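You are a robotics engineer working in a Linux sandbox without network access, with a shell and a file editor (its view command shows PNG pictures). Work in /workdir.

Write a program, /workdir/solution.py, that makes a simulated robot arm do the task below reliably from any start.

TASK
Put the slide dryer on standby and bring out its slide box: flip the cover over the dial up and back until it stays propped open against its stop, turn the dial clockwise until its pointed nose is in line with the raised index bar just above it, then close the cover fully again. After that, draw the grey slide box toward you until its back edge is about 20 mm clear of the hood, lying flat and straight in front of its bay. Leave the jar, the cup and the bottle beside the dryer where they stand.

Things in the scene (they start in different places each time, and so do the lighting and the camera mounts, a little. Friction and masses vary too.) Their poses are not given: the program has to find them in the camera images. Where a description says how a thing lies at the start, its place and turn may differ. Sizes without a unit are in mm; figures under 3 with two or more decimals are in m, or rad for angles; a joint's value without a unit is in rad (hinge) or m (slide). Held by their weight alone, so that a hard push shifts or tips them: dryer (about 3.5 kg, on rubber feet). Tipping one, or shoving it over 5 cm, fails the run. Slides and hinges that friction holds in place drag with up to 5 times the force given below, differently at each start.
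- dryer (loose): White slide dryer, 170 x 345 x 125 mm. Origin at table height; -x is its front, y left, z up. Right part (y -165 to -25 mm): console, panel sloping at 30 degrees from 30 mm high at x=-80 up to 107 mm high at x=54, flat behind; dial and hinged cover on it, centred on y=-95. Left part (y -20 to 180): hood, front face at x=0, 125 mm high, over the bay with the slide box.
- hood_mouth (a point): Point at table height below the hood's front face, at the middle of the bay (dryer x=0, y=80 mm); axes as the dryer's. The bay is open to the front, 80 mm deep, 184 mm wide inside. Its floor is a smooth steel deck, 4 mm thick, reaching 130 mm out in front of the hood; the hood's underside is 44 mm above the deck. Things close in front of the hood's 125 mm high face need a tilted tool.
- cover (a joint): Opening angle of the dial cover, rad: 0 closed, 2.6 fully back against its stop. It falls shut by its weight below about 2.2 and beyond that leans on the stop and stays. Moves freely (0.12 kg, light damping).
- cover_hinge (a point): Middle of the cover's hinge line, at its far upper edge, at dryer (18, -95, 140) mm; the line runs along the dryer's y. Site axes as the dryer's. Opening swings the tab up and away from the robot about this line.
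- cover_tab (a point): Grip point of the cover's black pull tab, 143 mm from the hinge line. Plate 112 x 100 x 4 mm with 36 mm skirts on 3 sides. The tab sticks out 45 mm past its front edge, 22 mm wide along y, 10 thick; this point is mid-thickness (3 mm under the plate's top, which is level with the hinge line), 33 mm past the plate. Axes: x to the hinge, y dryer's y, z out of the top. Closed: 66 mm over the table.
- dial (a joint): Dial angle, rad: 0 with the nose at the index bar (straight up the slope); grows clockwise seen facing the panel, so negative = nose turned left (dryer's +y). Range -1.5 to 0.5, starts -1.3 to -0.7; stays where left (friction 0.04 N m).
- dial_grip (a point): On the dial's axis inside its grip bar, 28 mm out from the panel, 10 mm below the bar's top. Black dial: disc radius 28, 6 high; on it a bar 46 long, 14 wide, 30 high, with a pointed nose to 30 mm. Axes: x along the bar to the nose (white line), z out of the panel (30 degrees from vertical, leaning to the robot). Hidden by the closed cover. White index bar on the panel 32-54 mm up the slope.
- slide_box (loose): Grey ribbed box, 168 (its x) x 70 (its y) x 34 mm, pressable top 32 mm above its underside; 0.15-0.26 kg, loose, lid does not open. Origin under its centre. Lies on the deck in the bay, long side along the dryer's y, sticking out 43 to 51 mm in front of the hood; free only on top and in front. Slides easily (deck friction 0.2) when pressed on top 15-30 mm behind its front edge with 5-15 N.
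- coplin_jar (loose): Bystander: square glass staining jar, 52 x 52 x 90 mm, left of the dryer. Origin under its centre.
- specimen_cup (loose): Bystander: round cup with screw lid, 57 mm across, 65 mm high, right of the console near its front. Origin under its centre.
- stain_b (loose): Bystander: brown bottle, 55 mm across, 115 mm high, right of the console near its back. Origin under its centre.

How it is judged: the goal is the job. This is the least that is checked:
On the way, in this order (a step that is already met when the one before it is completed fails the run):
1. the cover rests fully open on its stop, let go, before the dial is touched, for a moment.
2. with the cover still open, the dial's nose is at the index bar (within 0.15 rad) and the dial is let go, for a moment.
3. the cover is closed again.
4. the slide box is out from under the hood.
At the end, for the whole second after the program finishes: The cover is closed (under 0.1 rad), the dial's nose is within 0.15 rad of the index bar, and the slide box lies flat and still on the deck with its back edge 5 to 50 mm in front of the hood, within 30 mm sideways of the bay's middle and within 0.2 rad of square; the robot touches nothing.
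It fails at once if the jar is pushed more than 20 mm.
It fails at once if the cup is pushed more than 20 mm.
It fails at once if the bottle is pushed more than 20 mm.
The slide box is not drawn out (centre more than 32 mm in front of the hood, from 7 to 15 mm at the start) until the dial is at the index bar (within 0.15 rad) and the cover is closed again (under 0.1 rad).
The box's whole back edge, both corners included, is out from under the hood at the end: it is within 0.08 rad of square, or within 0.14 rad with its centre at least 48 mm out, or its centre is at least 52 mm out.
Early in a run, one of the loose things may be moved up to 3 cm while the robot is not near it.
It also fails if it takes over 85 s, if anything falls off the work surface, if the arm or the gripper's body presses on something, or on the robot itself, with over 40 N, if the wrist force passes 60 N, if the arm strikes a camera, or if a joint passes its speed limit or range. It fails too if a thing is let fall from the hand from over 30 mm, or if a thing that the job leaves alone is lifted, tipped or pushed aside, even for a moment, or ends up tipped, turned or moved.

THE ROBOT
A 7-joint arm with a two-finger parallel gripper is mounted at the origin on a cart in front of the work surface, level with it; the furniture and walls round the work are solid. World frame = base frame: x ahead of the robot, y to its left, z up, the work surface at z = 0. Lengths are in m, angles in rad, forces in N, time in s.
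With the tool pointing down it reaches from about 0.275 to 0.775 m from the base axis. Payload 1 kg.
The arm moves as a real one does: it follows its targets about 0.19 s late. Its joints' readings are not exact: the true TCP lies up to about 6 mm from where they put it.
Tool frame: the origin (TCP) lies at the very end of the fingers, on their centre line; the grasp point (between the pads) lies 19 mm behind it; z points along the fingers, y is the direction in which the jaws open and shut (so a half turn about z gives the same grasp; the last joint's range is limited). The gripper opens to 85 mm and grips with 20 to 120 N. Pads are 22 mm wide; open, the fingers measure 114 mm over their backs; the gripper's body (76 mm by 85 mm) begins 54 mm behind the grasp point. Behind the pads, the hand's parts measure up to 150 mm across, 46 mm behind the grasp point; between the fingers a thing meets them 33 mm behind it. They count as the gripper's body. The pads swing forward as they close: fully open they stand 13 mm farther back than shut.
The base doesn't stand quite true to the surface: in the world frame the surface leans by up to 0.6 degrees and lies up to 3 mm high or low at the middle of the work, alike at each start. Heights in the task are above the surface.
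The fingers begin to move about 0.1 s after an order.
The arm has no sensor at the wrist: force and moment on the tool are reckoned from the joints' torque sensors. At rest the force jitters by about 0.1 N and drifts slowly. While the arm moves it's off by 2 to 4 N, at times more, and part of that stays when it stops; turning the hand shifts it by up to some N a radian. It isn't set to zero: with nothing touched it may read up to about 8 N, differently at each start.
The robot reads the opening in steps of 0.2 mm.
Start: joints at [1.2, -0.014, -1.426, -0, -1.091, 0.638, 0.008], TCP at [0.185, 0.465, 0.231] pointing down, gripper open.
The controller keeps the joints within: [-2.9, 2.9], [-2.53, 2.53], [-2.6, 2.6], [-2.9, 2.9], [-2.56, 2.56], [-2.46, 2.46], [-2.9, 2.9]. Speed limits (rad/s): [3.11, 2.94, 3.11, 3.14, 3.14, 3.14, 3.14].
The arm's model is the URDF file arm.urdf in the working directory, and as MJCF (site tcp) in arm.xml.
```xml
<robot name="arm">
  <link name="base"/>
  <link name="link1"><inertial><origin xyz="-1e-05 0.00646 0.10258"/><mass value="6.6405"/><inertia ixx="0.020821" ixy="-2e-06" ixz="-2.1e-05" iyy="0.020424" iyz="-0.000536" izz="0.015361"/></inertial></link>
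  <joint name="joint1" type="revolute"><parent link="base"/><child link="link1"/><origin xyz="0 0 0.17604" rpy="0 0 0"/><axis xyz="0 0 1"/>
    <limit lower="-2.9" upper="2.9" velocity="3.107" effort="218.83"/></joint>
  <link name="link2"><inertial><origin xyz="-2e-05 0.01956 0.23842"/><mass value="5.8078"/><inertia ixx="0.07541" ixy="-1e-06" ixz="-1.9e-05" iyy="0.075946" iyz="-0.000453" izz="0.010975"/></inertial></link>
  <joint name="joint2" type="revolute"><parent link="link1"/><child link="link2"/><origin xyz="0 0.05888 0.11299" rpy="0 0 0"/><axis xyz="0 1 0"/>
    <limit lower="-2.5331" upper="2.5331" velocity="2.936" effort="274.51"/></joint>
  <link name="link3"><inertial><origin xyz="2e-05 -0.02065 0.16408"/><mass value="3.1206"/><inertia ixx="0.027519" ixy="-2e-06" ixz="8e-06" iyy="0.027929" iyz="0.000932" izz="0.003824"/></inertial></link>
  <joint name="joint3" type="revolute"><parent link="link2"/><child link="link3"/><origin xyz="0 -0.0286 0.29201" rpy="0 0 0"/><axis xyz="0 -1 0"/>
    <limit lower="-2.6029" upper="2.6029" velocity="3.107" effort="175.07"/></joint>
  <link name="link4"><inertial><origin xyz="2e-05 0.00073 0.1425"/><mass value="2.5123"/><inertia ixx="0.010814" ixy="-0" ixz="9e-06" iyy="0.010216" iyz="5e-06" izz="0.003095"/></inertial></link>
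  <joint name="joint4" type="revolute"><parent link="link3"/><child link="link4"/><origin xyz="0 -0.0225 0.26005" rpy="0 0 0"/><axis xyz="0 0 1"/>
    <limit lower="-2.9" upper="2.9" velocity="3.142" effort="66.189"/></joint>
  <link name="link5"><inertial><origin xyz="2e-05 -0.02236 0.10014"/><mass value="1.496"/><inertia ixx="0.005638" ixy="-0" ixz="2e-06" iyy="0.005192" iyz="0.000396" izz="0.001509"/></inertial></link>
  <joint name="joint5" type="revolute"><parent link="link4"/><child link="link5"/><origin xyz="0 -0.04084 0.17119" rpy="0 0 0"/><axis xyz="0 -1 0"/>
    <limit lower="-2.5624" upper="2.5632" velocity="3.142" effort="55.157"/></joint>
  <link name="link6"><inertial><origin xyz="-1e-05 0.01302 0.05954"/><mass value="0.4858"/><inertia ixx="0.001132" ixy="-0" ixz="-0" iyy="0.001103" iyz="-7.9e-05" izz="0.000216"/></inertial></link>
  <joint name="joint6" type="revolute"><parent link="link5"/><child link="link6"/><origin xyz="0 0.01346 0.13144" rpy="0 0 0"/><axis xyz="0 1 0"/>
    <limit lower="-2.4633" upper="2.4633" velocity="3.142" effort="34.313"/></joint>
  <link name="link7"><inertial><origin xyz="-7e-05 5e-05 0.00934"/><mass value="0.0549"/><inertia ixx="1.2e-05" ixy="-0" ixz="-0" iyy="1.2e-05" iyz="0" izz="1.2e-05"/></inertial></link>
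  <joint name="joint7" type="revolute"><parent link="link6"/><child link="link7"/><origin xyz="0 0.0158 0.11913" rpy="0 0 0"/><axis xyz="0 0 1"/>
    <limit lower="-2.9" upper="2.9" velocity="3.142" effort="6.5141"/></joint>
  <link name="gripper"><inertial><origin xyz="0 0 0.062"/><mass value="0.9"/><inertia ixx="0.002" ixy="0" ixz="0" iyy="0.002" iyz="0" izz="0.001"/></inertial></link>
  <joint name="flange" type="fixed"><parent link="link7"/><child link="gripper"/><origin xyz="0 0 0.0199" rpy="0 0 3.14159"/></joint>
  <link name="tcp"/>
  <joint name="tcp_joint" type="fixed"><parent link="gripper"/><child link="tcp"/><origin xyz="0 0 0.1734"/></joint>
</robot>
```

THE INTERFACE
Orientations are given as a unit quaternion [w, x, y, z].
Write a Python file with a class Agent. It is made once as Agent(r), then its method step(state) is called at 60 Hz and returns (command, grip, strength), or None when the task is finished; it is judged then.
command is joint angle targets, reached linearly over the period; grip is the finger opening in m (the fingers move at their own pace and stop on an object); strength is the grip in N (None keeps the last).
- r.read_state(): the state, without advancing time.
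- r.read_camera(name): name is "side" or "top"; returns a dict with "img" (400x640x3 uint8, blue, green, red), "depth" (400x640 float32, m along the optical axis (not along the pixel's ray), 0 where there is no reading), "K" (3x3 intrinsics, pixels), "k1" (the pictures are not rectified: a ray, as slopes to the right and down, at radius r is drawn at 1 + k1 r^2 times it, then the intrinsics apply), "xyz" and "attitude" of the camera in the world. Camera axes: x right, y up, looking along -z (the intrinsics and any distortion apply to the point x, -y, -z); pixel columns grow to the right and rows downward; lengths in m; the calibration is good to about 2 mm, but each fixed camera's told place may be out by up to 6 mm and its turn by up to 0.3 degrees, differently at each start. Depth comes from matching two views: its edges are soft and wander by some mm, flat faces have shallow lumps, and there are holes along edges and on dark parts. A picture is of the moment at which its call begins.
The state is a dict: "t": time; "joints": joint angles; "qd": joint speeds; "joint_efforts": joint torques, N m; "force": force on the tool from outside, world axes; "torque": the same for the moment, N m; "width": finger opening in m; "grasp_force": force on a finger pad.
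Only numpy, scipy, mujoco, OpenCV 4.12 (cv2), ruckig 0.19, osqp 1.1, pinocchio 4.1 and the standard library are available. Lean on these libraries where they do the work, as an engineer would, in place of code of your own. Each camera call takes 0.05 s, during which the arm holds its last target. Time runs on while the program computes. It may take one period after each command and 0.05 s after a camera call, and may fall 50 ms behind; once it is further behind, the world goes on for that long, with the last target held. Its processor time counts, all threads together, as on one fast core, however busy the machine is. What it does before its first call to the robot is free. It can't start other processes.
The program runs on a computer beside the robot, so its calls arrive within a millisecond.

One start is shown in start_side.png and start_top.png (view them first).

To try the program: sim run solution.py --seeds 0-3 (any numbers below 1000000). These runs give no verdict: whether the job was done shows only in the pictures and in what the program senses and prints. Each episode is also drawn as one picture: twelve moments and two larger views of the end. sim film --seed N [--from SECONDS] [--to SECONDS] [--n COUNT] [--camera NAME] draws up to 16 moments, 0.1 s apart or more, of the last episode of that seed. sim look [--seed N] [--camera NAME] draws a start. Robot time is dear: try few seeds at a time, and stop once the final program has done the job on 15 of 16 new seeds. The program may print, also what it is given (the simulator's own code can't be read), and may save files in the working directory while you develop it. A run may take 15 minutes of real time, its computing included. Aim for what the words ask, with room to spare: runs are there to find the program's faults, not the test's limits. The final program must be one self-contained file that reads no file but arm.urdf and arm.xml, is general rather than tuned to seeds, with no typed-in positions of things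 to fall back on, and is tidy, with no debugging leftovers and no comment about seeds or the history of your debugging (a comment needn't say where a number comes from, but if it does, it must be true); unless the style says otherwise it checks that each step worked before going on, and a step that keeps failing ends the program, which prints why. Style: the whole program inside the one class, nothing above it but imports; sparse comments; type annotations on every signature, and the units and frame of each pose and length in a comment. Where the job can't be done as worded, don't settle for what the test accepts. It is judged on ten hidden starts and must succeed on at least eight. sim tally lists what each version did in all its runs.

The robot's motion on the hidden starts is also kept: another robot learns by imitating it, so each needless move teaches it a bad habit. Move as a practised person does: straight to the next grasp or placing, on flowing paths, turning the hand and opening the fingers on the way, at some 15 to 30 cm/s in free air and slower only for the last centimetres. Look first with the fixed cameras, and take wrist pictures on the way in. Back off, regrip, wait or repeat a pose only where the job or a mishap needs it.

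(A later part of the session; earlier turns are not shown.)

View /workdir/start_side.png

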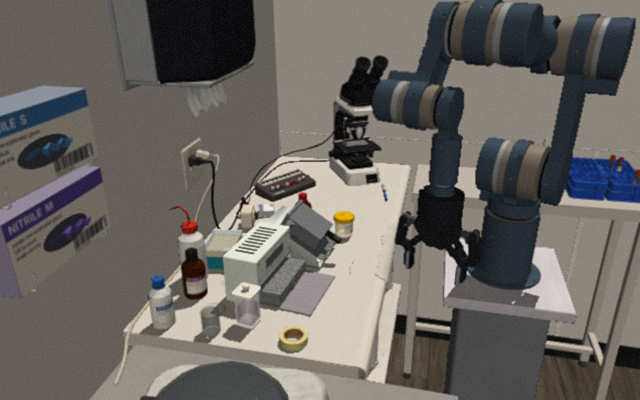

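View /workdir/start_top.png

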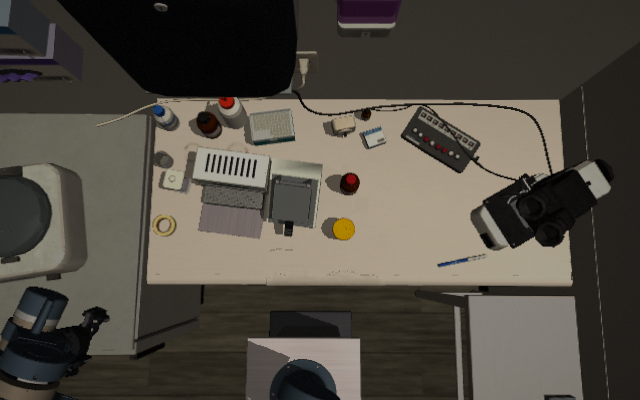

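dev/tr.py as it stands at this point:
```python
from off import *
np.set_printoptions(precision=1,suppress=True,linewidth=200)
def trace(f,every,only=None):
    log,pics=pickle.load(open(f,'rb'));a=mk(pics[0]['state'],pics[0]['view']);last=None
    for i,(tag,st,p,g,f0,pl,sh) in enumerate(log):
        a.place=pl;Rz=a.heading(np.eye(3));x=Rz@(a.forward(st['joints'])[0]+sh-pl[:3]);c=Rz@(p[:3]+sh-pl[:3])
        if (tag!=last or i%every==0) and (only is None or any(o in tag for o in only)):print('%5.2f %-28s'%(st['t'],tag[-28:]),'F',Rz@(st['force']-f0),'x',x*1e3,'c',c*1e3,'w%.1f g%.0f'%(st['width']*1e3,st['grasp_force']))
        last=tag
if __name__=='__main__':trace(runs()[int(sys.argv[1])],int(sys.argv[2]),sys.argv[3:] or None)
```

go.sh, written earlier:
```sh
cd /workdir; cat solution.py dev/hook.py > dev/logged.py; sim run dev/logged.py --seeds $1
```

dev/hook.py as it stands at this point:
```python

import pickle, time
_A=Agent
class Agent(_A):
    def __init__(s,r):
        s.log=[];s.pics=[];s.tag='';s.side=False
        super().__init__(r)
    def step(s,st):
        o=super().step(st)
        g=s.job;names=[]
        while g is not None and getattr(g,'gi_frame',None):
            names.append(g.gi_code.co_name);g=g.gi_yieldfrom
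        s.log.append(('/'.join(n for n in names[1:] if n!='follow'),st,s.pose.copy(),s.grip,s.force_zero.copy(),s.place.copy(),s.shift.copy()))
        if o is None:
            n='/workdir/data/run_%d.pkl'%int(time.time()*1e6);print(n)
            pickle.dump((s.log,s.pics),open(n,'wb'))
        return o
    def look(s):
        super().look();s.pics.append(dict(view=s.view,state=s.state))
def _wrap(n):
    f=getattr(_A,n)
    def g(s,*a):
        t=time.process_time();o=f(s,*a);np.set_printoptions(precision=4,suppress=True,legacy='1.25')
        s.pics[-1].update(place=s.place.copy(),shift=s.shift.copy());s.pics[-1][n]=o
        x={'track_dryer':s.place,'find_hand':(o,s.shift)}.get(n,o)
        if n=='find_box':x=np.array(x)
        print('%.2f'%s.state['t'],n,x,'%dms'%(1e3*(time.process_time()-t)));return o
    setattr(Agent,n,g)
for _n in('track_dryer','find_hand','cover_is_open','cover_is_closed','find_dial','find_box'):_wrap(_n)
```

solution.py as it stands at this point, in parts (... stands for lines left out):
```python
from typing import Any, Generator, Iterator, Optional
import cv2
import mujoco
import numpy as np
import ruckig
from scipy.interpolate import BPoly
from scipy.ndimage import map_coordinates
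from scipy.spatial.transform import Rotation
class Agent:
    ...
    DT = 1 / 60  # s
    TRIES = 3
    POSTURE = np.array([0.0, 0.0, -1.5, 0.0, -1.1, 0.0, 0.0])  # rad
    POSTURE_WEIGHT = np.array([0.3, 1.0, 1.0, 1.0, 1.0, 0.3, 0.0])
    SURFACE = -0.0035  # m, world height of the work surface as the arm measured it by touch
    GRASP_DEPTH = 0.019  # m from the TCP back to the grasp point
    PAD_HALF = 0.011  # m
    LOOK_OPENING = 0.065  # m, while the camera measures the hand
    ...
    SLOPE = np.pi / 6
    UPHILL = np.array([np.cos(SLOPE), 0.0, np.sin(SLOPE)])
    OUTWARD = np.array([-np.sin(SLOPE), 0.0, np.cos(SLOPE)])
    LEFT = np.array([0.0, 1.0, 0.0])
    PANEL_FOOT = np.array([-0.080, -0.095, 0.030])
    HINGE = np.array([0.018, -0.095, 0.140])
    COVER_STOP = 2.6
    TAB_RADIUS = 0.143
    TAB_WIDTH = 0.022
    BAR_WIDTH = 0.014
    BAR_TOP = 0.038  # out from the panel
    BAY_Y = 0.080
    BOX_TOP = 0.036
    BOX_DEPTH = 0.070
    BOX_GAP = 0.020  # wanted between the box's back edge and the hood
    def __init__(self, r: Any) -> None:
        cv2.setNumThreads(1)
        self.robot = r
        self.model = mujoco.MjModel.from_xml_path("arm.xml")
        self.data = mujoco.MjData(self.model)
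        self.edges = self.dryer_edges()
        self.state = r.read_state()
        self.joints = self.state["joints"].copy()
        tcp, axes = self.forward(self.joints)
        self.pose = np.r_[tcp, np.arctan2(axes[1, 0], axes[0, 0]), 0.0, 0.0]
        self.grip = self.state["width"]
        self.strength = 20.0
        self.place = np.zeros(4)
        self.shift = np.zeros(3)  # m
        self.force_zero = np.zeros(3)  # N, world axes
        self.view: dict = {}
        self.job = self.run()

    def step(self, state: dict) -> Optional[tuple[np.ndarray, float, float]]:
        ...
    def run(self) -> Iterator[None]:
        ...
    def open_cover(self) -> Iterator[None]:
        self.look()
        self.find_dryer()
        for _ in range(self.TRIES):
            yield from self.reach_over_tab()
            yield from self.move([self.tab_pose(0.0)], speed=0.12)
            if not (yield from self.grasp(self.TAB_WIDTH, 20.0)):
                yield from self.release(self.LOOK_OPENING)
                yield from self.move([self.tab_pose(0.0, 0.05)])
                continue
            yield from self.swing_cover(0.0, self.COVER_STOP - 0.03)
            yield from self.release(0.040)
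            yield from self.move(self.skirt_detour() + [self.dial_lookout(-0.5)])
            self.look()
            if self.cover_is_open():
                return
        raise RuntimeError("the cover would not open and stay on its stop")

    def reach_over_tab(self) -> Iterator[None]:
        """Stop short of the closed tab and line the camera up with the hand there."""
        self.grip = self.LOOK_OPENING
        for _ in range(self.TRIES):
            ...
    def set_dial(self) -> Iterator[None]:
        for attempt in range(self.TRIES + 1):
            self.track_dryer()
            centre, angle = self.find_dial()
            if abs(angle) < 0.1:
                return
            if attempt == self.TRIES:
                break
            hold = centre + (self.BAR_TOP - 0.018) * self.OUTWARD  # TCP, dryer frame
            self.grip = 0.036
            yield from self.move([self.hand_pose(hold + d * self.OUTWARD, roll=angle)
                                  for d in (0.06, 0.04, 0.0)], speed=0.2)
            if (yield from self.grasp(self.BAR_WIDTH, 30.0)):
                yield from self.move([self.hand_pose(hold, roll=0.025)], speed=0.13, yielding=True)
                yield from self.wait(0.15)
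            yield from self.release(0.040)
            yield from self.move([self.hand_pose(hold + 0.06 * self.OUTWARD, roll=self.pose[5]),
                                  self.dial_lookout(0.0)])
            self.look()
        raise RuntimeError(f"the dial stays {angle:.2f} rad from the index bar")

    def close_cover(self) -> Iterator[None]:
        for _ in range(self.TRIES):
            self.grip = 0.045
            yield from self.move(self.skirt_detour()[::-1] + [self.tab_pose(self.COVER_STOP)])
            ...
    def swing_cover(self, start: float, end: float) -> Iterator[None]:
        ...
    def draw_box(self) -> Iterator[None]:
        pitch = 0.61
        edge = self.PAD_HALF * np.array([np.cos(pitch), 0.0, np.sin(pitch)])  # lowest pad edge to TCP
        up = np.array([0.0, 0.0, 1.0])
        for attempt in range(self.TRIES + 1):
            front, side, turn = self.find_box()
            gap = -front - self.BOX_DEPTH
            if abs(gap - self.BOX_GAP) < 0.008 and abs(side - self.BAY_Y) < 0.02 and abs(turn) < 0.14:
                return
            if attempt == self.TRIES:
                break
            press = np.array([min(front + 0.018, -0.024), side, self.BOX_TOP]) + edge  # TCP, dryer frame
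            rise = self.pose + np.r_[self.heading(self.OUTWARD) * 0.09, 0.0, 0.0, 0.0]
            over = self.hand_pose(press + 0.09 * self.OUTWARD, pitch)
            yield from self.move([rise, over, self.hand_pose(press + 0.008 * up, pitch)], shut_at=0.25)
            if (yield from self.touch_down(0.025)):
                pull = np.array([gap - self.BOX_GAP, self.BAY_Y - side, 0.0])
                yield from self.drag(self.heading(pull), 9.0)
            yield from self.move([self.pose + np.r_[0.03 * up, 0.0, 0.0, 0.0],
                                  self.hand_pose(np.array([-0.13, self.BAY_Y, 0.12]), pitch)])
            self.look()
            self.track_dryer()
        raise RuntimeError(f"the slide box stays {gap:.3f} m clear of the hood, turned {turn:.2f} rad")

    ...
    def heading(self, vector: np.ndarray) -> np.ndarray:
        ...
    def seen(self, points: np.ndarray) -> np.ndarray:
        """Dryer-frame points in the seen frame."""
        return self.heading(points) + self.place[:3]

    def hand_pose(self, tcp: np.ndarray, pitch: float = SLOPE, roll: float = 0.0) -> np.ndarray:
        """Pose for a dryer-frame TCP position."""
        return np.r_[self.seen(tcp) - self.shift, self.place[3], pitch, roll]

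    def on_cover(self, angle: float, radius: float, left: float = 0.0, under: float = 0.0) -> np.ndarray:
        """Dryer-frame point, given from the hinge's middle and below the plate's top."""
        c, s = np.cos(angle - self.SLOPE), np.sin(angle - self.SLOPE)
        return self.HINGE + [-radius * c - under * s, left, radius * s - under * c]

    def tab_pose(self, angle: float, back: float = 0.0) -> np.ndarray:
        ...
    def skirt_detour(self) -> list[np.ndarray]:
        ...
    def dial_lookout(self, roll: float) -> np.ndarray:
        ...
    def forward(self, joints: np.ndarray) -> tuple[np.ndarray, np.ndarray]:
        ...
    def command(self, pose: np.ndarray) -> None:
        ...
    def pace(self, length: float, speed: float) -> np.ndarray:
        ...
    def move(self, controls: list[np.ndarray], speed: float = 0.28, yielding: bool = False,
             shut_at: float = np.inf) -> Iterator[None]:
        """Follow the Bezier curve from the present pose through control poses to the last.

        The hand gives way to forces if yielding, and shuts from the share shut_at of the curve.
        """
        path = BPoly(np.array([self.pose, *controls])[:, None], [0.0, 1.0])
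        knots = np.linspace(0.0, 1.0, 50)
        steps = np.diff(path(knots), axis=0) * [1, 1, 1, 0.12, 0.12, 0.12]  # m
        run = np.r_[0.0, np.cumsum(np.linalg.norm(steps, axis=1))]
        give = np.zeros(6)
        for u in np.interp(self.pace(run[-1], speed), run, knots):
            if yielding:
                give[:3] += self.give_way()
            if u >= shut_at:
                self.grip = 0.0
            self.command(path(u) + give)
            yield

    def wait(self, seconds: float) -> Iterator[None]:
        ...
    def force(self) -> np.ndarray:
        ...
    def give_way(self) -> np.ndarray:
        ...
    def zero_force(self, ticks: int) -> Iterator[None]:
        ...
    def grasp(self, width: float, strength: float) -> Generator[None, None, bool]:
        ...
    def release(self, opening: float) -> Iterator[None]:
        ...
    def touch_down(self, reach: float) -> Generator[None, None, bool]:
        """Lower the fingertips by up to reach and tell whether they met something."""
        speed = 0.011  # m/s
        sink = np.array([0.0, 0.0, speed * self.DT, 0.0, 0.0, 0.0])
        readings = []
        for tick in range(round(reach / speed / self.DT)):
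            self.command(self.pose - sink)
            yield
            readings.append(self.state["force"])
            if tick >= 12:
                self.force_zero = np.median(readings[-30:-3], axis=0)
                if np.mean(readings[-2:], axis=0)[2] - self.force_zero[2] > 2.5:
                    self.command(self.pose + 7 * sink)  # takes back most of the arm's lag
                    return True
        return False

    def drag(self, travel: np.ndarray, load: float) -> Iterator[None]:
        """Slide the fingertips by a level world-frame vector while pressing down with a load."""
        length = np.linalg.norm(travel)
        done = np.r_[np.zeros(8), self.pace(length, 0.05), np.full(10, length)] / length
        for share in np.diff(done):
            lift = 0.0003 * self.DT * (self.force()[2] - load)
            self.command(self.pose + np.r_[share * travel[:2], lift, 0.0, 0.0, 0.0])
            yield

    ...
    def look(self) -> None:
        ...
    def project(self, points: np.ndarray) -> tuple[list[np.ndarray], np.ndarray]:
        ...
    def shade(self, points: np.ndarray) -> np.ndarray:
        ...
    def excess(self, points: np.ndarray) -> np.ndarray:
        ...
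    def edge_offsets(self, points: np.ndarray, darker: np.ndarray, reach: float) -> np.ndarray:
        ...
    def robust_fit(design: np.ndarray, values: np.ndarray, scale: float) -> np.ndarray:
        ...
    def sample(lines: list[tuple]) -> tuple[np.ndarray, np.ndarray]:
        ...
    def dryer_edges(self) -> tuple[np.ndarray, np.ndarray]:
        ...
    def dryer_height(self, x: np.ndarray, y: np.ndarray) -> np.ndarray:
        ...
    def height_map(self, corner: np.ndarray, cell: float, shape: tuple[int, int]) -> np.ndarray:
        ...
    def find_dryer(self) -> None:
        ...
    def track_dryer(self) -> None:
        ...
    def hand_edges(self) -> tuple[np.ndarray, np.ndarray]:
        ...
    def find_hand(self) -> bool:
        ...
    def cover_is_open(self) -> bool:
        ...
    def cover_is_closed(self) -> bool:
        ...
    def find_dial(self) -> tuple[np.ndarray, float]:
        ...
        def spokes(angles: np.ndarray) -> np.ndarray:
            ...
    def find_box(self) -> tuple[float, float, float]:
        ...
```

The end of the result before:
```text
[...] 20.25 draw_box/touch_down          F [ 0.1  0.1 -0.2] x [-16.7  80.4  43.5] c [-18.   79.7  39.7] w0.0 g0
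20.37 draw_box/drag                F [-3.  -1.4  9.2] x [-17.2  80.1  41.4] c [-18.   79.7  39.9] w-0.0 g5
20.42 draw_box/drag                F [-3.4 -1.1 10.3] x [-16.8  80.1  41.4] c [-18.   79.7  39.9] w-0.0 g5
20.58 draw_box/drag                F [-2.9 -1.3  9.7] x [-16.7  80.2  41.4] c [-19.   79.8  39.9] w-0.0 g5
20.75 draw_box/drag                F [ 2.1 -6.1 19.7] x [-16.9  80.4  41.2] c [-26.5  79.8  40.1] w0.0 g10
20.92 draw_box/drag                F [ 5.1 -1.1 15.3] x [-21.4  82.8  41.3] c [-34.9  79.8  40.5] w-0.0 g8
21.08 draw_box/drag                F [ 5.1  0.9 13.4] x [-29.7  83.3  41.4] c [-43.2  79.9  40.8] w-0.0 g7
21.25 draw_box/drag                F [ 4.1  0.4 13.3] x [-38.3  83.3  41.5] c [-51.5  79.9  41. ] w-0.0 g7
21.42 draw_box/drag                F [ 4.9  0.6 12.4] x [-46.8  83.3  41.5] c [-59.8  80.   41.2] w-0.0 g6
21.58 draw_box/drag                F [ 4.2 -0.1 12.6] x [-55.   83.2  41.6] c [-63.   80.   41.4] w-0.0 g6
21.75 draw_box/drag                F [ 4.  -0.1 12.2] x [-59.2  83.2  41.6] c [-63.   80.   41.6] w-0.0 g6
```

```bash
cd /workdir; sim film --seed 3 --from 18.5 --to 19.5 --n 6 --camera side; sim film --seed 3 --from 19.1 --to 19.5 --n 4 --camera top; ls -t pics | head -3
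```

```text
picture: /workdir/pics/part_0_3.png
picture: /workdir/pics/part_1_3.png
part_1_3.png
part_0_3.png
film_23_3.png
```

View /workdir/pics/part_0_3.png

View /workdir/pics/part_1_3.png

```bash
cd /workdir; for i in 3 4 5 6; do echo; python dev/tr.py -$i 5 draw_box/move touch | awk '/touch/{c++} c<5' | tail -12; done
```

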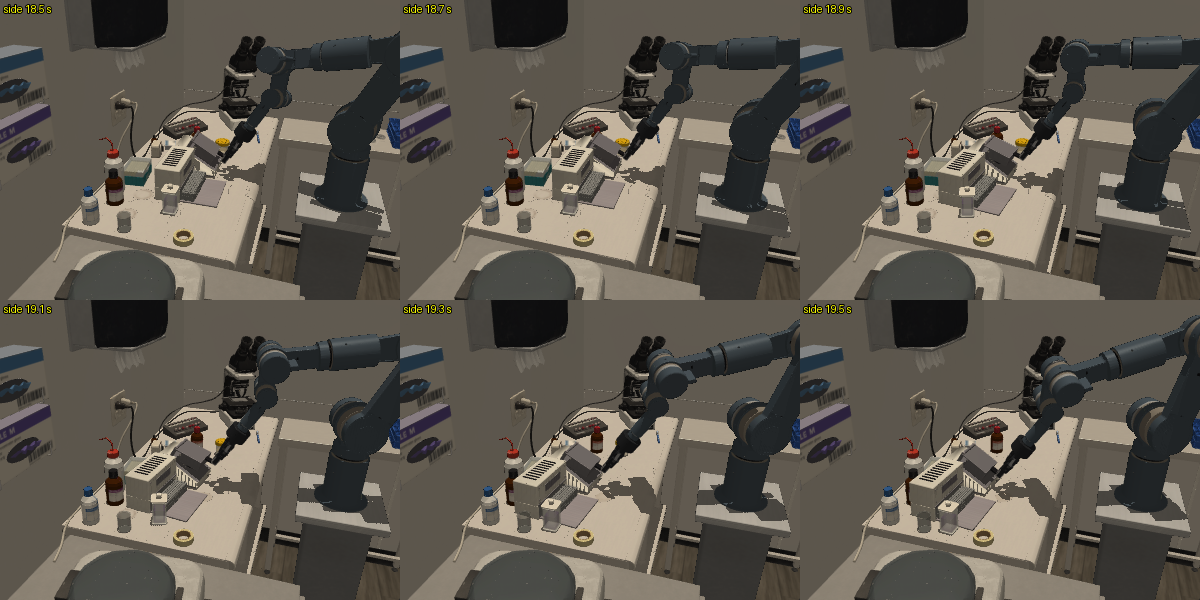

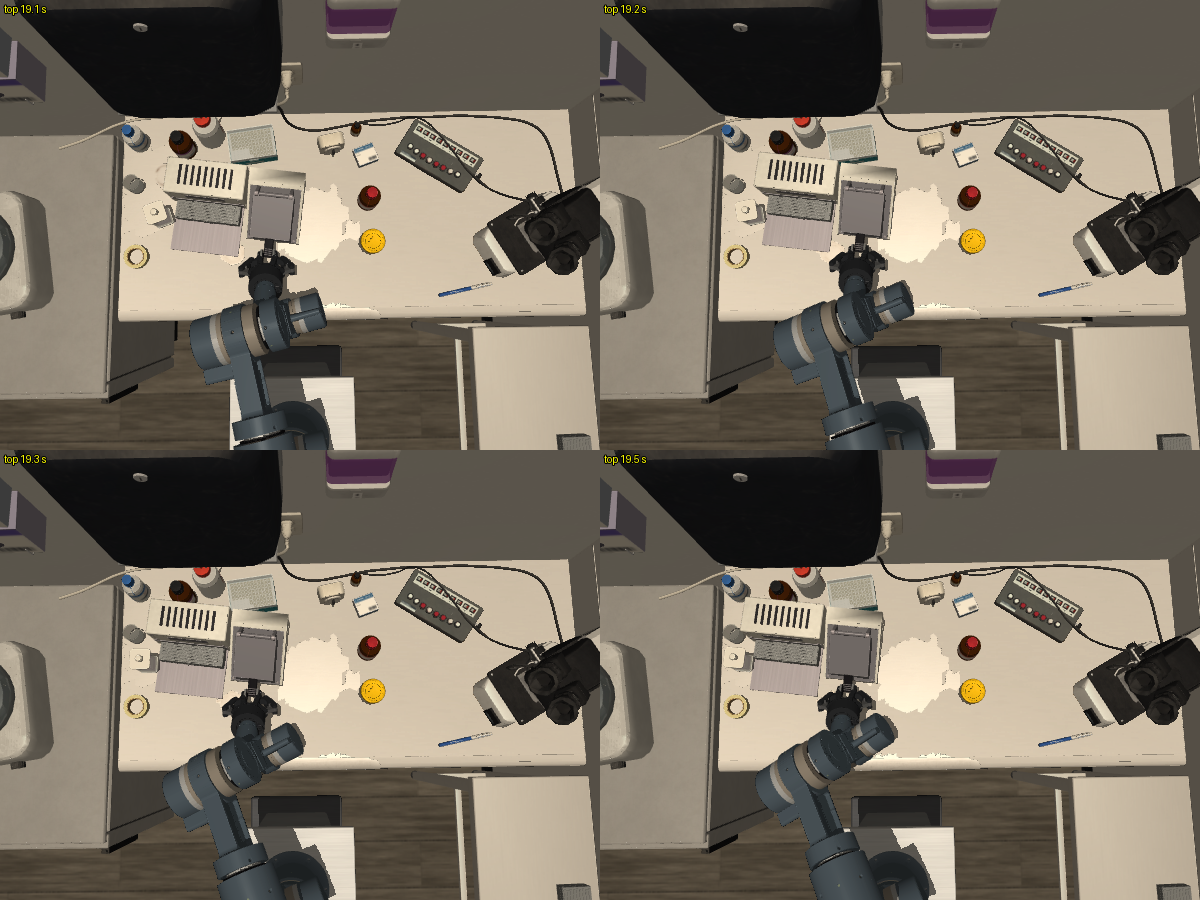

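```text

23.88 draw_box/move                F [ 0.9 -0.3  3. ] x [-80.6   6.3 169.1] c [-62.4  41.8 126.9] w0.0 g0
23.97 draw_box/move                F [0.7 0.3 0.8] x [-72.2  21.7 154.1] c [-52.9  54.5 109.8] w0.0 g0
24.05 draw_box/move                F [0.5 0.1 2. ] x [-63.2  36.  138.3] c [-43.1  65.3  92.7] w0.0 g0
24.13 draw_box/move                F [1.3 0.1 2.1] x [-54.4  48.7 120.8] c [-34.   72.9  77.3] w0.0 g0
24.22 draw_box/move                F [1.6 0.5 1.7] x [-46.9  58.5 101.6] c [-26.7  77.   65.2] w0.0 g0
24.30 draw_box/move                F [ 0.3 -0.6  1. ] x [-39.5  66.1  84.7] c [-21.5  78.6  56.9] w0.0 g0
24.38 draw_box/move                F [ 1.  -0.4  1. ] x [-32.5  71.4  71.8] c [-18.7  79.   52.6] w0.0 g0
24.47 draw_box/move                F [ 1.3 -0.1  1. ] x [-27.1  74.4  62.5] c [-17.9  79.   51.4] w0.0 g0
24.53 draw_box/touch_down          F [ 0.6 -0.4  1.1] x [-24.2  75.9  57.6] c [-17.9  79.   51.1] w0.0 g0
24.55 draw_box/touch_down          F [ 1.2 -0.3  1.2] x [-23.6  76.3  56.8] c [-17.9  79.   50.9] w0.0 g0
24.63 draw_box/touch_down          F [ 0.8 -0.5  1.8] x [-21.1  78.1  54.3] c [-17.9  79.   50. ] w0.0 g0
24.72 draw_box/touch_down          F [ 0.9 -1.   1.7] x [-19.5  79.3  53.2] c [-17.9  79.   49.1] w0.0 g0

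24.13 draw_box/move                F [1.2 0.2 0.2] x [-84.5   2.6 171.1] c [-67.   38.6 128.7] w0.0 g0
24.22 draw_box/move                F [-0.  -0.   0.9] x [-76.6  17.8 155.7] c [-57.8  51.4 111.5] w0.0 g0
24.30 draw_box/move                F [0.4 0.4 1. ] x [-68.   32.  139.6] c [-48.2  62.3  94.2] w0.0 g0
24.38 draw_box/move                F [0.9 0.4 1.2] x [-58.8  44.9 122.9] c [-39.1  70.1  78.4] w0.0 g0
24.47 draw_box/move                F [ 1.4 -1.   0.5] x [-49.7  56.  106.1] c [-31.7  74.4  66. ] w0.0 g0
24.55 draw_box/move                F [ 1.6 -0.1  0.7] x [-41.9  64.4  89.6] c [-26.3  76.2  57.4] w0.0 g0
24.63 draw_box/move                F [ 1.4 -0.2  0.3] x [-36.6  69.4  74.1] c [-23.4  76.6  52.8] w0.0 g0
24.72 draw_box/move                F [ 0.8 -0.4 -0.1] x [-32.9  71.8  62.3] c [-22.5  76.6  51.4] w0.0 g0
24.80 draw_box/touch_down          F [ 0.8 -0.7 -0.5] x [-29.4  73.2  56. ] c [-22.4  76.6  51.1] w0.0 g0
24.88 draw_box/touch_down          F [ 0.6 -0.4 -0.1] x [-25.9  74.3  54. ] c [-22.4  76.6  50.2] w0.0 g0
24.97 draw_box/touch_down          F [ 0.9 -0.2  0.2] x [-23.7  75.3  53.3] c [-22.4  76.6  49.3] w0.0 g0
25.05 draw_box/touch_down          F [0.  0.7 0.5] x [-22.7  75.9  52.4] c [-22.4  76.6  48.4] w0.0 g0

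18.75 draw_box/move                F [-0.8 -0.2  0.4] x [-92.7 -12.3 107.9] c [-67.2  36.  101.1] w0.0 g0
18.83 draw_box/move                F [-0.6  0.3  0.9] x [-82.8   7.6 105.6] c [-54.3  53.3  92.5] w0.0 g0
18.92 draw_box/move                F [ 0.7 -0.4  1.3] x [-71.4  26.5 100.7] c [-41.6  66.9  81.8] w0.0 g0
19.00 draw_box/move                F [-0.3 -0.5  0.8] x [-59.2  43.7  93.4] c [-30.8  75.4  70.6] w0.0 g0
19.08 draw_box/move                F [0.4 0.4 1.1] x [-47.4  57.9  84. ] c [-23.   79.2  61.1] w0.0 g0
19.17 draw_box/move                F [-0.1  1.6  0.7] x [-37.3  67.7  73.5] c [-18.4  80.3  54.7] w0.0 g0
19.25 draw_box/move                F [0.1 1.4 0.8] x [-29.7  73.3  63.8] c [-16.5  80.4  51.9] w0.0 g0
19.33 draw_box/move                F [-1.   0.2 -0.1] x [-24.7  75.9  56.4] c [-16.1  80.4  51.3] w0.0 g0
19.37 draw_box/touch_down          F [-1.2 -0.4 -0.6] x [-23.3  76.4  54.4] c [-16.1  80.4  51.1] w0.0 g0
19.42 draw_box/touch_down          F [-0.7 -0.1 -0.1] x [-21.5  76.9  52.5] c [-16.1  80.4  50.6] w0.0 g0
19.50 draw_box/touch_down          F [-0.5  0.2  0.3] x [-18.8  78.1  51.7] c [-16.1  80.4  49.7] w0.0 g0
19.58 draw_box/touch_down          F [0.9 0.7 0.6] x [-17.1  79.2  51.6] c [-16.1  80.4  48.7] w0.0 g0

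18.25 draw_box/move                F [ 1.6 -1.4  1.1] x [-93.9 -12.1 109.2] c [-71.5  35.4 100.5] w0.0 g0
18.33 draw_box/move                F [-0.3 -1.   0.9] x [-86.1   8.5 106.7] c [-59.   52.6  91.6] w0.0 g0
18.42 draw_box/move                F [-0.7 -0.1  0. ] x [-76.8  27.7  99.8] c [-46.6  65.9  80.7] w0.0 g0
18.50 draw_box/move                F [-0.5  0.1  0.1] x [-65.8  44.7  91.3] c [-36.2  73.8  69.5] w0.0 g0
18.58 draw_box/move                F [ 0.8 -0.1 -0.9] x [-54.3  58.6  81.8] c [-28.9  77.3  60.3] w0.0 g0
18.67 draw_box/move                F [ 1.6 -0.6 -0.1] x [-44.5  68.5  71.6] c [-24.6  78.2  54.2] w0.0 g0
18.75 draw_box/move                F [ 1.3 -1.  -0.8] x [-37.3  74.2  62.2] c [-22.9  78.3  51.7] w0.0 g0
18.83 draw_box/move                F [ 0.5 -0.6 -0.6] x [-32.6  76.8  55.2] c [-22.6  78.3  51.3] w0.0 g0
18.87 draw_box/touch_down          F [ 0.7 -1.  -0.5] x [-31.1  77.3  53.4] c [-22.6  78.3  51.1] w0.0 g0
18.92 draw_box/touch_down          F [ 0.5 -1.3 -0.2] x [-28.9  77.4  52. ] c [-22.6  78.3  50.6] w0.0 g0
19.00 draw_box/touch_down          F [ 0.6 -1.6 -0.1] x [-25.9  77.4  51.5] c [-22.6  78.3  49.7] w0.0 g0
19.08 draw_box/touch_down          F [-0.2 -0.2  0.1] x [-24.   77.5  51.4] c [-22.6  78.3  48.7] w0.0 g0
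```

```bash
cd /workdir; python - <<'E'
s=open('solution.py').read()
def R(a,b):
    global s
    assert a in s,a
    s=s.replace(a,b)
R('''            rise = self.pose + np.r_[self.heading(self.OUTWARD) * 0.09, 0.0, 0.0, 0.0]
            over = self.hand_pose(press + 0.09 * self.OUTWARD, pitch)
            yield from self.move([rise, over, self.hand_pose(press + 0.008 * up, pitch)], shut_at=0.25)
''','''            # The fingers leave the cover's tab lengthwise before they move sideways or shut.
            leave = [self.drawn_back(0.06), self.drawn_back(0.10)] if attempt == 0 else []
            arrive = [self.hand_pose(press + offset, pitch) for offset in (0.07 * self.OUTWARD, 0.007 * up)]
            yield from self.move(leave + arrive, shut_at=0.55)
''')
R('''    def on_cover(''','''    def drawn_back(self, distance: float) -> np.ndarray:
        """The present pose, moved straight out from the panel."""
        return self.pose + np.r_[distance * self.heading(self.OUTWARD), 0.0, 0.0, 0.0]

    def on_cover(''')
R('''[self.hand_pose(hold + 0.06 * self.OUTWARD, roll=self.pose[5]),
                                  self.dial_lookout(0.0)]''','[self.drawn_back(0.06), self.dial_lookout(0.0)]')
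R('''                yield from self.release(0.040)
            else:
                yield from self.release(0.045)
                yield from self.move(self.skirt_detour() + [self.dial_lookout(0.0)])
            self.look()
            self.track_dryer()
            if self.cover_is_closed():
                return
            yield from self.move([self.dial_lookout(0.0)])
        raise RuntimeError("the cover would not close")
''','''                yield from self.release(0.055)
            else:
                yield from self.release(0.045)
                yield from self.move(self.skirt_detour() + [self.dial_lookout(0.0)])
            self.look()
            self.track_dryer()
            if self.cover_is_closed():
                return
            if not self.cover_is_open():
                raise RuntimeError("the cover is stuck part of the way open")
            yield from self.move([self.dial_lookout(0.0)])
        raise RuntimeError("the cover would not close")
''')
R('''        give = np.zeros(6)
        for u in np.interp(self.pace(run[-1], speed), run, knots):
''','''        give, unloaded = np.zeros(6), self.state["force"]
        for u in np.interp(self.pace(run[-1], speed), run, knots):
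            if np.linalg.norm(self.state["force"] - unloaded) > 35:
                raise RuntimeError("the hand ran into something")
''')
R("give, unloaded =","give, before =");R("- unloaded)","- before)")
R("self.pose + 7 * sink)  # takes back most of the arm's lag","self.pose + 11 * sink)  # takes back the arm's lag")
R("lift = 0.0003","lift = 0.0005")
R("        self.state = r.read_state()\n","        self.state = r.read_state()\n")
open('solution.py','w').write(s)
E
python - <<'E'
s=open('/workdir/dev/hook.py').read()
s=s.replace("""        if o is None:
""","""        if o is None or np.linalg.norm(st['force'])>42 and not hasattr(s,'d'):
            s.d=1
""")
open('/workdir/dev/hook.py','w').write(s)
E
sh dev/go.sh 3-3 | grep -v -e track_ -e pkl -e drawn;sh dev/go.sh 5-7 | grep -v -e track_ -e pkl -e drawn; python dev/sm.py 4; python dev/tr.py -4 5 draw_box close_cover/rel
```

```text
seed 3: ran (24.3 s)
  peaks (forces smoothed over 0.04 s; joint_speed as a share of its limit): {'wrist_N': 14.08, 'joint_speed': 0.46}
  printed:
    2.98 find_hand (True, array([ 0.0004, -0.0042,  0.0039])) 12ms
    8.65 cover_is_open True 0ms
    8.65 find_dial (array([-0.0205, -0.095 ,  0.0644]), -1.2549999999999997) 3ms
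    13.27 find_dial (array([-0.0205, -0.095 ,  0.0644]), -0.014999999999998681) 0ms
    18.05 cover_is_closed True 0ms
    18.05 find_box [-0.0491  0.077  -0.0159] 3ms
    22.95 find_box [-0.0899  0.0844 -0.0059] 4ms
1 run
seed 5: ran (23.93 s)
  peaks (forces smoothed over 0.04 s; joint_speed as a share of its limit): {'wrist_N': 15.56, 'joint_speed': 0.37}
  printed:
    3.00 find_hand (True, array([-0.0005,  0.0023,  0.0011])) 12ms
    8.68 cover_is_open True 0ms
    8.68 find_dial (array([-0.0194, -0.095 ,  0.065 ]), -0.9349999999999995) 4ms
    12.88 find_dial (array([-0.0189, -0.095 ,  0.0653]), -0.02499999999999869) 0ms
    17.67 cover_is_closed True 0ms
    17.67 find_box [-0.0482  0.0754 -0.0217] 4ms
    22.58 find_box [-0.0891  0.0823 -0.0198] 0ms
seed 6: ran (24.02 s)
  peaks (forces smoothed over 0.04 s; joint_speed as a share of its limit): {'wrist_N': 15.74, 'joint_speed': 0.43}
  printed:
    3.07 find_hand (True, array([ 0.0007, -0.0011,  0.008 ])) 12ms
    8.73 cover_is_open True 4ms
    8.73 find_dial (array([-0.0194, -0.095 ,  0.065 ]), -0.8949999999999996) 0ms
    12.88 find_dial (array([-0.0192, -0.095 ,  0.0651]), -0.04499999999999871) 0ms
    17.67 cover_is_closed True 0ms
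    17.67 find_box [-0.0451  0.0748 -0.0139] 3ms
    22.67 find_box [-0.0906  0.0835 -0.013 ] 4ms
seed 7: ran (23.98 s)
  peaks (forces smoothed over 0.04 s; joint_speed as a share of its limit): {'wrist_N': 16.56, 'joint_speed': 0.36}
  printed:
    2.77 find_hand (True, array([0.0014, 0.003 , 0.0039])) 14ms
    8.43 cover_is_open True 0ms
    8.43 find_dial (array([-0.02  , -0.095 ,  0.0646]), -1.13) 0ms
    12.88 find_dial (array([-0.0196, -0.095 ,  0.0649]), 1.3322676295501878e-15) 4ms
    17.67 cover_is_closed True 0ms
    17.67 find_box [-0.0476  0.0799  0.0079] 0ms
    22.63 find_box [-0.09    0.0813  0.0209] 4ms
3 run
001019 T22.9 open 14N g28 dial 14N g0 close 12N g30 drag 9-15 ztouch -0.9 shut [-4.3  0.6 -1. ] sh[ 0.4 -4.2  3.9] crept[0.2 0.5 2.8] plate 2.9
306109 T22.6 open 14N g26 dial 14N g0 close 11N g29 drag 8-16 ztouch -1.0 shut [-4.3  0.5 -1.6] sh[-0.5  2.3  1.1] crept[ 0.6 -0.5  0.9] plate 2.0
599928 T22.7 open 14N g26 dial 19N g0 close 12N g31 drag 9-15 ztouch -0.8 shut [-4.   0.2 -0.2] sh[ 0.7 -1.1  8. ] crept[-0.3 -0.2  2.8] plate 2.0
628747 T22.6 open 16N g27 dial 11N g0 close 13N g28 drag 10-17 ztouch -0.9 shut [-5.3  0.3 -1. ] sh[1.4 3.  3.9] crept[ 0.4 -1.6  7.2] plate 1.8
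17.92 close_cover/release          F [-0.7  0.6  1.9] x [-98.2 -94.5  50.7] c [-97.9 -93.4  47.7] w21.6 g30
17.95 close_cover/release          F [-0.7  0.2  1.7] x [-97.9 -94.5  50.3] c [-97.9 -93.4  47.7] w21.6 g30
18.03 close_cover/release          F [1.3 0.4 0.9] x [-97.5 -94.5  49.6] c [-97.9 -93.4  47.7] w23.0 g0
18.05 draw_box/move                F [ 1.3 -0.   0.7] x [-97.7 -94.7  49.5] c [-98.1 -93.8  47.7] w25.1 g0
18.17 draw_box/move                F [1.8 0.1 1. ] x [-97.7 -94.2  48.8] c [-98.3 -93.8  48. ] w42.2 g0
18.25 draw_box/move                F [ 1.8 -0.3  1. ] x [-97.9 -94.1  48.5] c [-99.6 -93.8  50.4] w54.0 g0
18.33 draw_box/move                F [ 2.4 -0.3  1.2] x [-97.8 -94.1  48.5] c [-103.1  -93.7   56.5] w55.0 g0
18.42 draw_box/move                F [ 2.2 -1.2 -0.4] x [-100.3  -92.7   48.8] c [-108.9  -93.2   66.9] w55.0 g0
18.50 draw_box/move                F [ 2.3 -1.3 -1. ] x [-104.4  -90.5   53.6] c [-116.1  -90.    81.7] w55.0 g0
18.58 draw_box/move                F [ 2.1 -0.1 -1.1] x [-109.3  -88.5   63.1] c [-119.9  -77.6   97.6] w55.0 g0
18.67 draw_box/move                F [ 0.5 -0.2 -0.5] x [-115.7  -85.7   74.5] c [-115.6  -56.8  105.6] w55.0 g0
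18.75 draw_box/move                F [ 0.5 -1.1 -0.2] x [-118.4  -76.2   86.2] c [-107.1  -35.2  107.1] w55.0 g0
18.83 draw_box/move                F [ 1.7 -0.6  1. ] x [-115.2  -60.4   95.4] c [-96.8 -14.3 105.2] w55.0 g0
18.92 draw_box/move                F [ 1.2 -0.6  1. ] x [-109.   -41.4  100.3] c [-85.7   5.7 101.1] w51.4 g0
19.00 draw_box/move                F [ 0.1 -0.9  0. ] x [-101.5  -21.6  101.2] c [-73.7  24.8  95.2] w39.3 g0
19.08 draw_box/move                F [ 0.9 -0.1  0.5] x [-91.4  -2.3  98.7] c [-61.2  42.8  87.4] w26.8 g0
19.17 draw_box/move                F [ 0.9 -1.3 -0.2] x [-80.3  16.3  93.5] c [-48.7  58.1  78.1] w14.2 g0
19.25 draw_box/move                F [ 0.2 -0.4  1.6] x [-67.6  34.2  87.1] c [-37.9  68.9  68.4] w1.7 g0
19.33 draw_box/move                F [1.3 0.  1.6] x [-55.3  50.   79.2] c [-29.8  74.7  59.6] w0.0 g0
19.42 draw_box/move                F [ 1.1 -0.3  0.7] x [-45.2  62.   70. ] c [-24.7  76.7  53.1] w0.0 g0
19.50 draw_box/move                F [ 1.3 -0.5 -0.4] x [-37.3  69.7  61.2] c [-22.5  77.   50. ] w0.0 g0
19.58 draw_box/move                F [ 1.6 -0.5 -0. ] x [-32.   73.7  54.2] c [-22.1  77.   49.3] w0.0 g0
19.63 draw_box/touch_down          F [ 1.2 -0.7 -0.3] x [-29.9  74.7  51.3] c [-22.1  77.   49.1] w0.0 g0
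19.67 draw_box/touch_down          F [ 1.3 -0.5  0. ] x [-28.6  75.   50.2] c [-22.1  77.   48.8] w0.0 g0
19.75 draw_box/touch_down          F [ 1.2 -0.2  0.7] x [-25.7  75.6  49.3] c [-22.1  77.   47.8] w0.0 g0
19.83 draw_box/touch_down          F [ 1.4 -0.   0.6] x [-23.5  76.2  49.4] c [-22.1  77.   46.9] w0.0 g0
19.92 draw_box/touch_down          F [0.1 0.5 0.4] x [-22.5  76.5  49. ] c [-22.1  77.   46. ] w0.0 g0
20.00 draw_box/touch_down          F [-0.1  1.   0.8] x [-22.2  76.7  48. ] c [-22.1  77.   45.1] w0.0 g0
20.08 draw_box/touch_down          F [-0.3  0.7  0.5] x [-21.9  76.9  47.1] c [-22.1  77.   44.2] w0.0 g0
20.17 draw_box/touch_down          F [-0.1  0.2  0.4] x [-21.7  77.   46.3] c [-22.1  77.   43.3] w0.0 g0
20.25 draw_box/touch_down          F [-0.5 -0.2  0.1] x [-21.4  77.1  45.6] c [-22.1  77.   42.3] w0.0 g0
20.33 draw_box/touch_down          F [-0.9 -0.   0.2] x [-21.1  77.2  45. ] c [-22.1  77.   41.4] w0.0 g0
20.42 draw_box/touch_down          F [-0.5  0.1 -0.5] x [-20.8  77.3  44.5] c [-22.1  77.   40.5] w0.0 g0
20.50 draw_box/touch_down          F [-0.   0.2 -0.4] x [-20.5  77.5  43.8] c [-22.1  77.   39.6] w0.0 g0
20.58 draw_box/touch_down          F [ 0.5  0.1 -0.1] x [-20.9  77.4  42.2] c [-22.1  77.   38.7] w0.0 g0
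20.63 draw_box/drag                F [-1.  -1.1  7. ] x [-21.1  77.4  41.4] c [-22.1  77.   40.3] w0.0 g4
20.67 draw_box/drag                F [-2.5 -1.  10.8] x [-20.7  77.4  41.3] c [-22.1  77.   40.3] w-0.0 g5
20.75 draw_box/drag                F [-2.3 -0.6  9.1] x [-20.5  77.5  41.4] c [-22.1  77.   40.3] w-0.0 g5
20.83 draw_box/drag                F [-2.3 -0.7  9. ] x [-20.5  77.5  41.4] c [-22.7  77.1  40.4] w-0.0 g5
20.92 draw_box/drag                F [-1.9 -1.3  9.2] x [-20.5  77.5  41.4] c [-25.7  77.3  40.4] w-0.0 g5
21.00 draw_box/drag                F [ 0.7 -4.  14.8] x [-20.6  77.9  41.2] c [-29.8  77.6  40.5] w0.0 g7
21.08 draw_box/drag                F [ 3.2 -2.1 11.8] x [-21.5  78.8  41.3] c [-33.9  77.9  40.7] w-0.0 g6
21.17 draw_box/drag                F [ 3.5 -1.2 11.5] x [-24.6  79.8  41.4] c [-38.1  78.2  40.8] w-0.0 g6
21.25 draw_box/drag                F [ 3.4 -1.2 11.1] x [-28.7  80.2  41.4] c [-42.3  78.5  40.9] w-0.0 g6
21.33 draw_box/drag                F [ 3.7 -0.8 10.7] x [-32.9  80.5  41.4] c [-46.4  78.8  40.9] w-0.0 g5
21.42 draw_box/drag                F [ 4.4 -1.4 10.2] x [-37.1  80.8  41.4] c [-50.6  79.1  41. ] w-0.0 g5
21.50 draw_box/drag                F [ 4.2 -1.1  9.9] x [-41.3  81.1  41.5] c [-54.7  79.4  41. ] w-0.0 g5
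21.58 draw_box/drag                F [ 3.9 -1.1  9.8] x [-45.6  81.4  41.5] c [-58.9  79.7  41.1] w-0.0 g5
21.67 draw_box/drag                F [ 3.8 -0.8  9.6] x [-49.8  81.7  41.5] c [-62.1  79.9  41.1] w-0.0 g5
21.75 draw_box/drag                F [ 3.6 -0.6 10.3] x [-53.8  82.   41.5] c [-63.   80.   41.2] w-0.0 g5
21.83 draw_box/drag                F [ 3.7 -0.6 10.8] x [-56.8  82.3  41.5] c [-63.   80.   41.2] w-0.0 g5
21.92 draw_box/drag                F [ 3.9 -0.7  9.9] x [-58.5  82.4  41.6] c [-63.   80.   41.3] w-0.0 g5
21.97 draw_box/move                F [ 3.9 -0.3  9.8] x [-59.   82.5  41.6] c [-63.   80.   41.3] w-0.0 g5
22.00 draw_box/move                F [ 4.  -0.3  9.4] x [-59.2  82.4  41.6] c [-63.   80.   41.4] w-0.0 g5
22.08 draw_box/move                F [ 3.9 -0.2  9.1] x [-59.5  82.4  41.6] c [-63.   80.   42.9] w-0.0 g5
22.17 draw_box/move                F [2.6 1.2 5.6] x [-59.9  82.1  41.7] c [-63.8  80.   48. ] w-0.0 g3
22.25 draw_box/move                F [ 1.5 -0.1 -0.5] x [-61.5  80.4  42.2] c [-67.1  80.   57.3] w-0.0 g0
22.33 draw_box/move                F [ 1.2  0.8 -0.4] x [-65.4  79.   44.6] c [-74.7  80.   69.7] w0.0 g0
22.42 draw_box/move                F [ 0.2  0.  -0.9] x [-70.1  78.   52. ] c [-86.1  80.   83. ] w0.0 g0
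22.50 draw_box/move                F [ 1.  -1.  -1.1] x [-75.1  78.3  64.8] c [-99.1  80.   95.4] w0.0 g0
22.58 draw_box/move                F [ 1.  -0.6 -1. ] x [-82.6  79.4  79.5] c [-111.5   80.   105.9] w0.0 g0
22.67 draw_box/move                F [ 0.8 -0.6 -0.2] x [-93.4  79.9  92.4] c [-121.2   80.   113.5] w0.0 g0
22.75 draw_box/move                F [ 1.4 -0.5 -0.1] x [-104.7   80.3  103. ] c [-127.2   80.   117.9] w0.0 g0
22.83 draw_box/move                F [ 0.3  0.4 -0.8] x [-114.1   81.   111.2] c [-129.6   80.   119.7] w0.0 g0
22.92 draw_box/move                F [ 0.9  0.1 -0.4] x [-120.9   81.6  116.6] c [-130.   80.  120.] w0.0 g0
```

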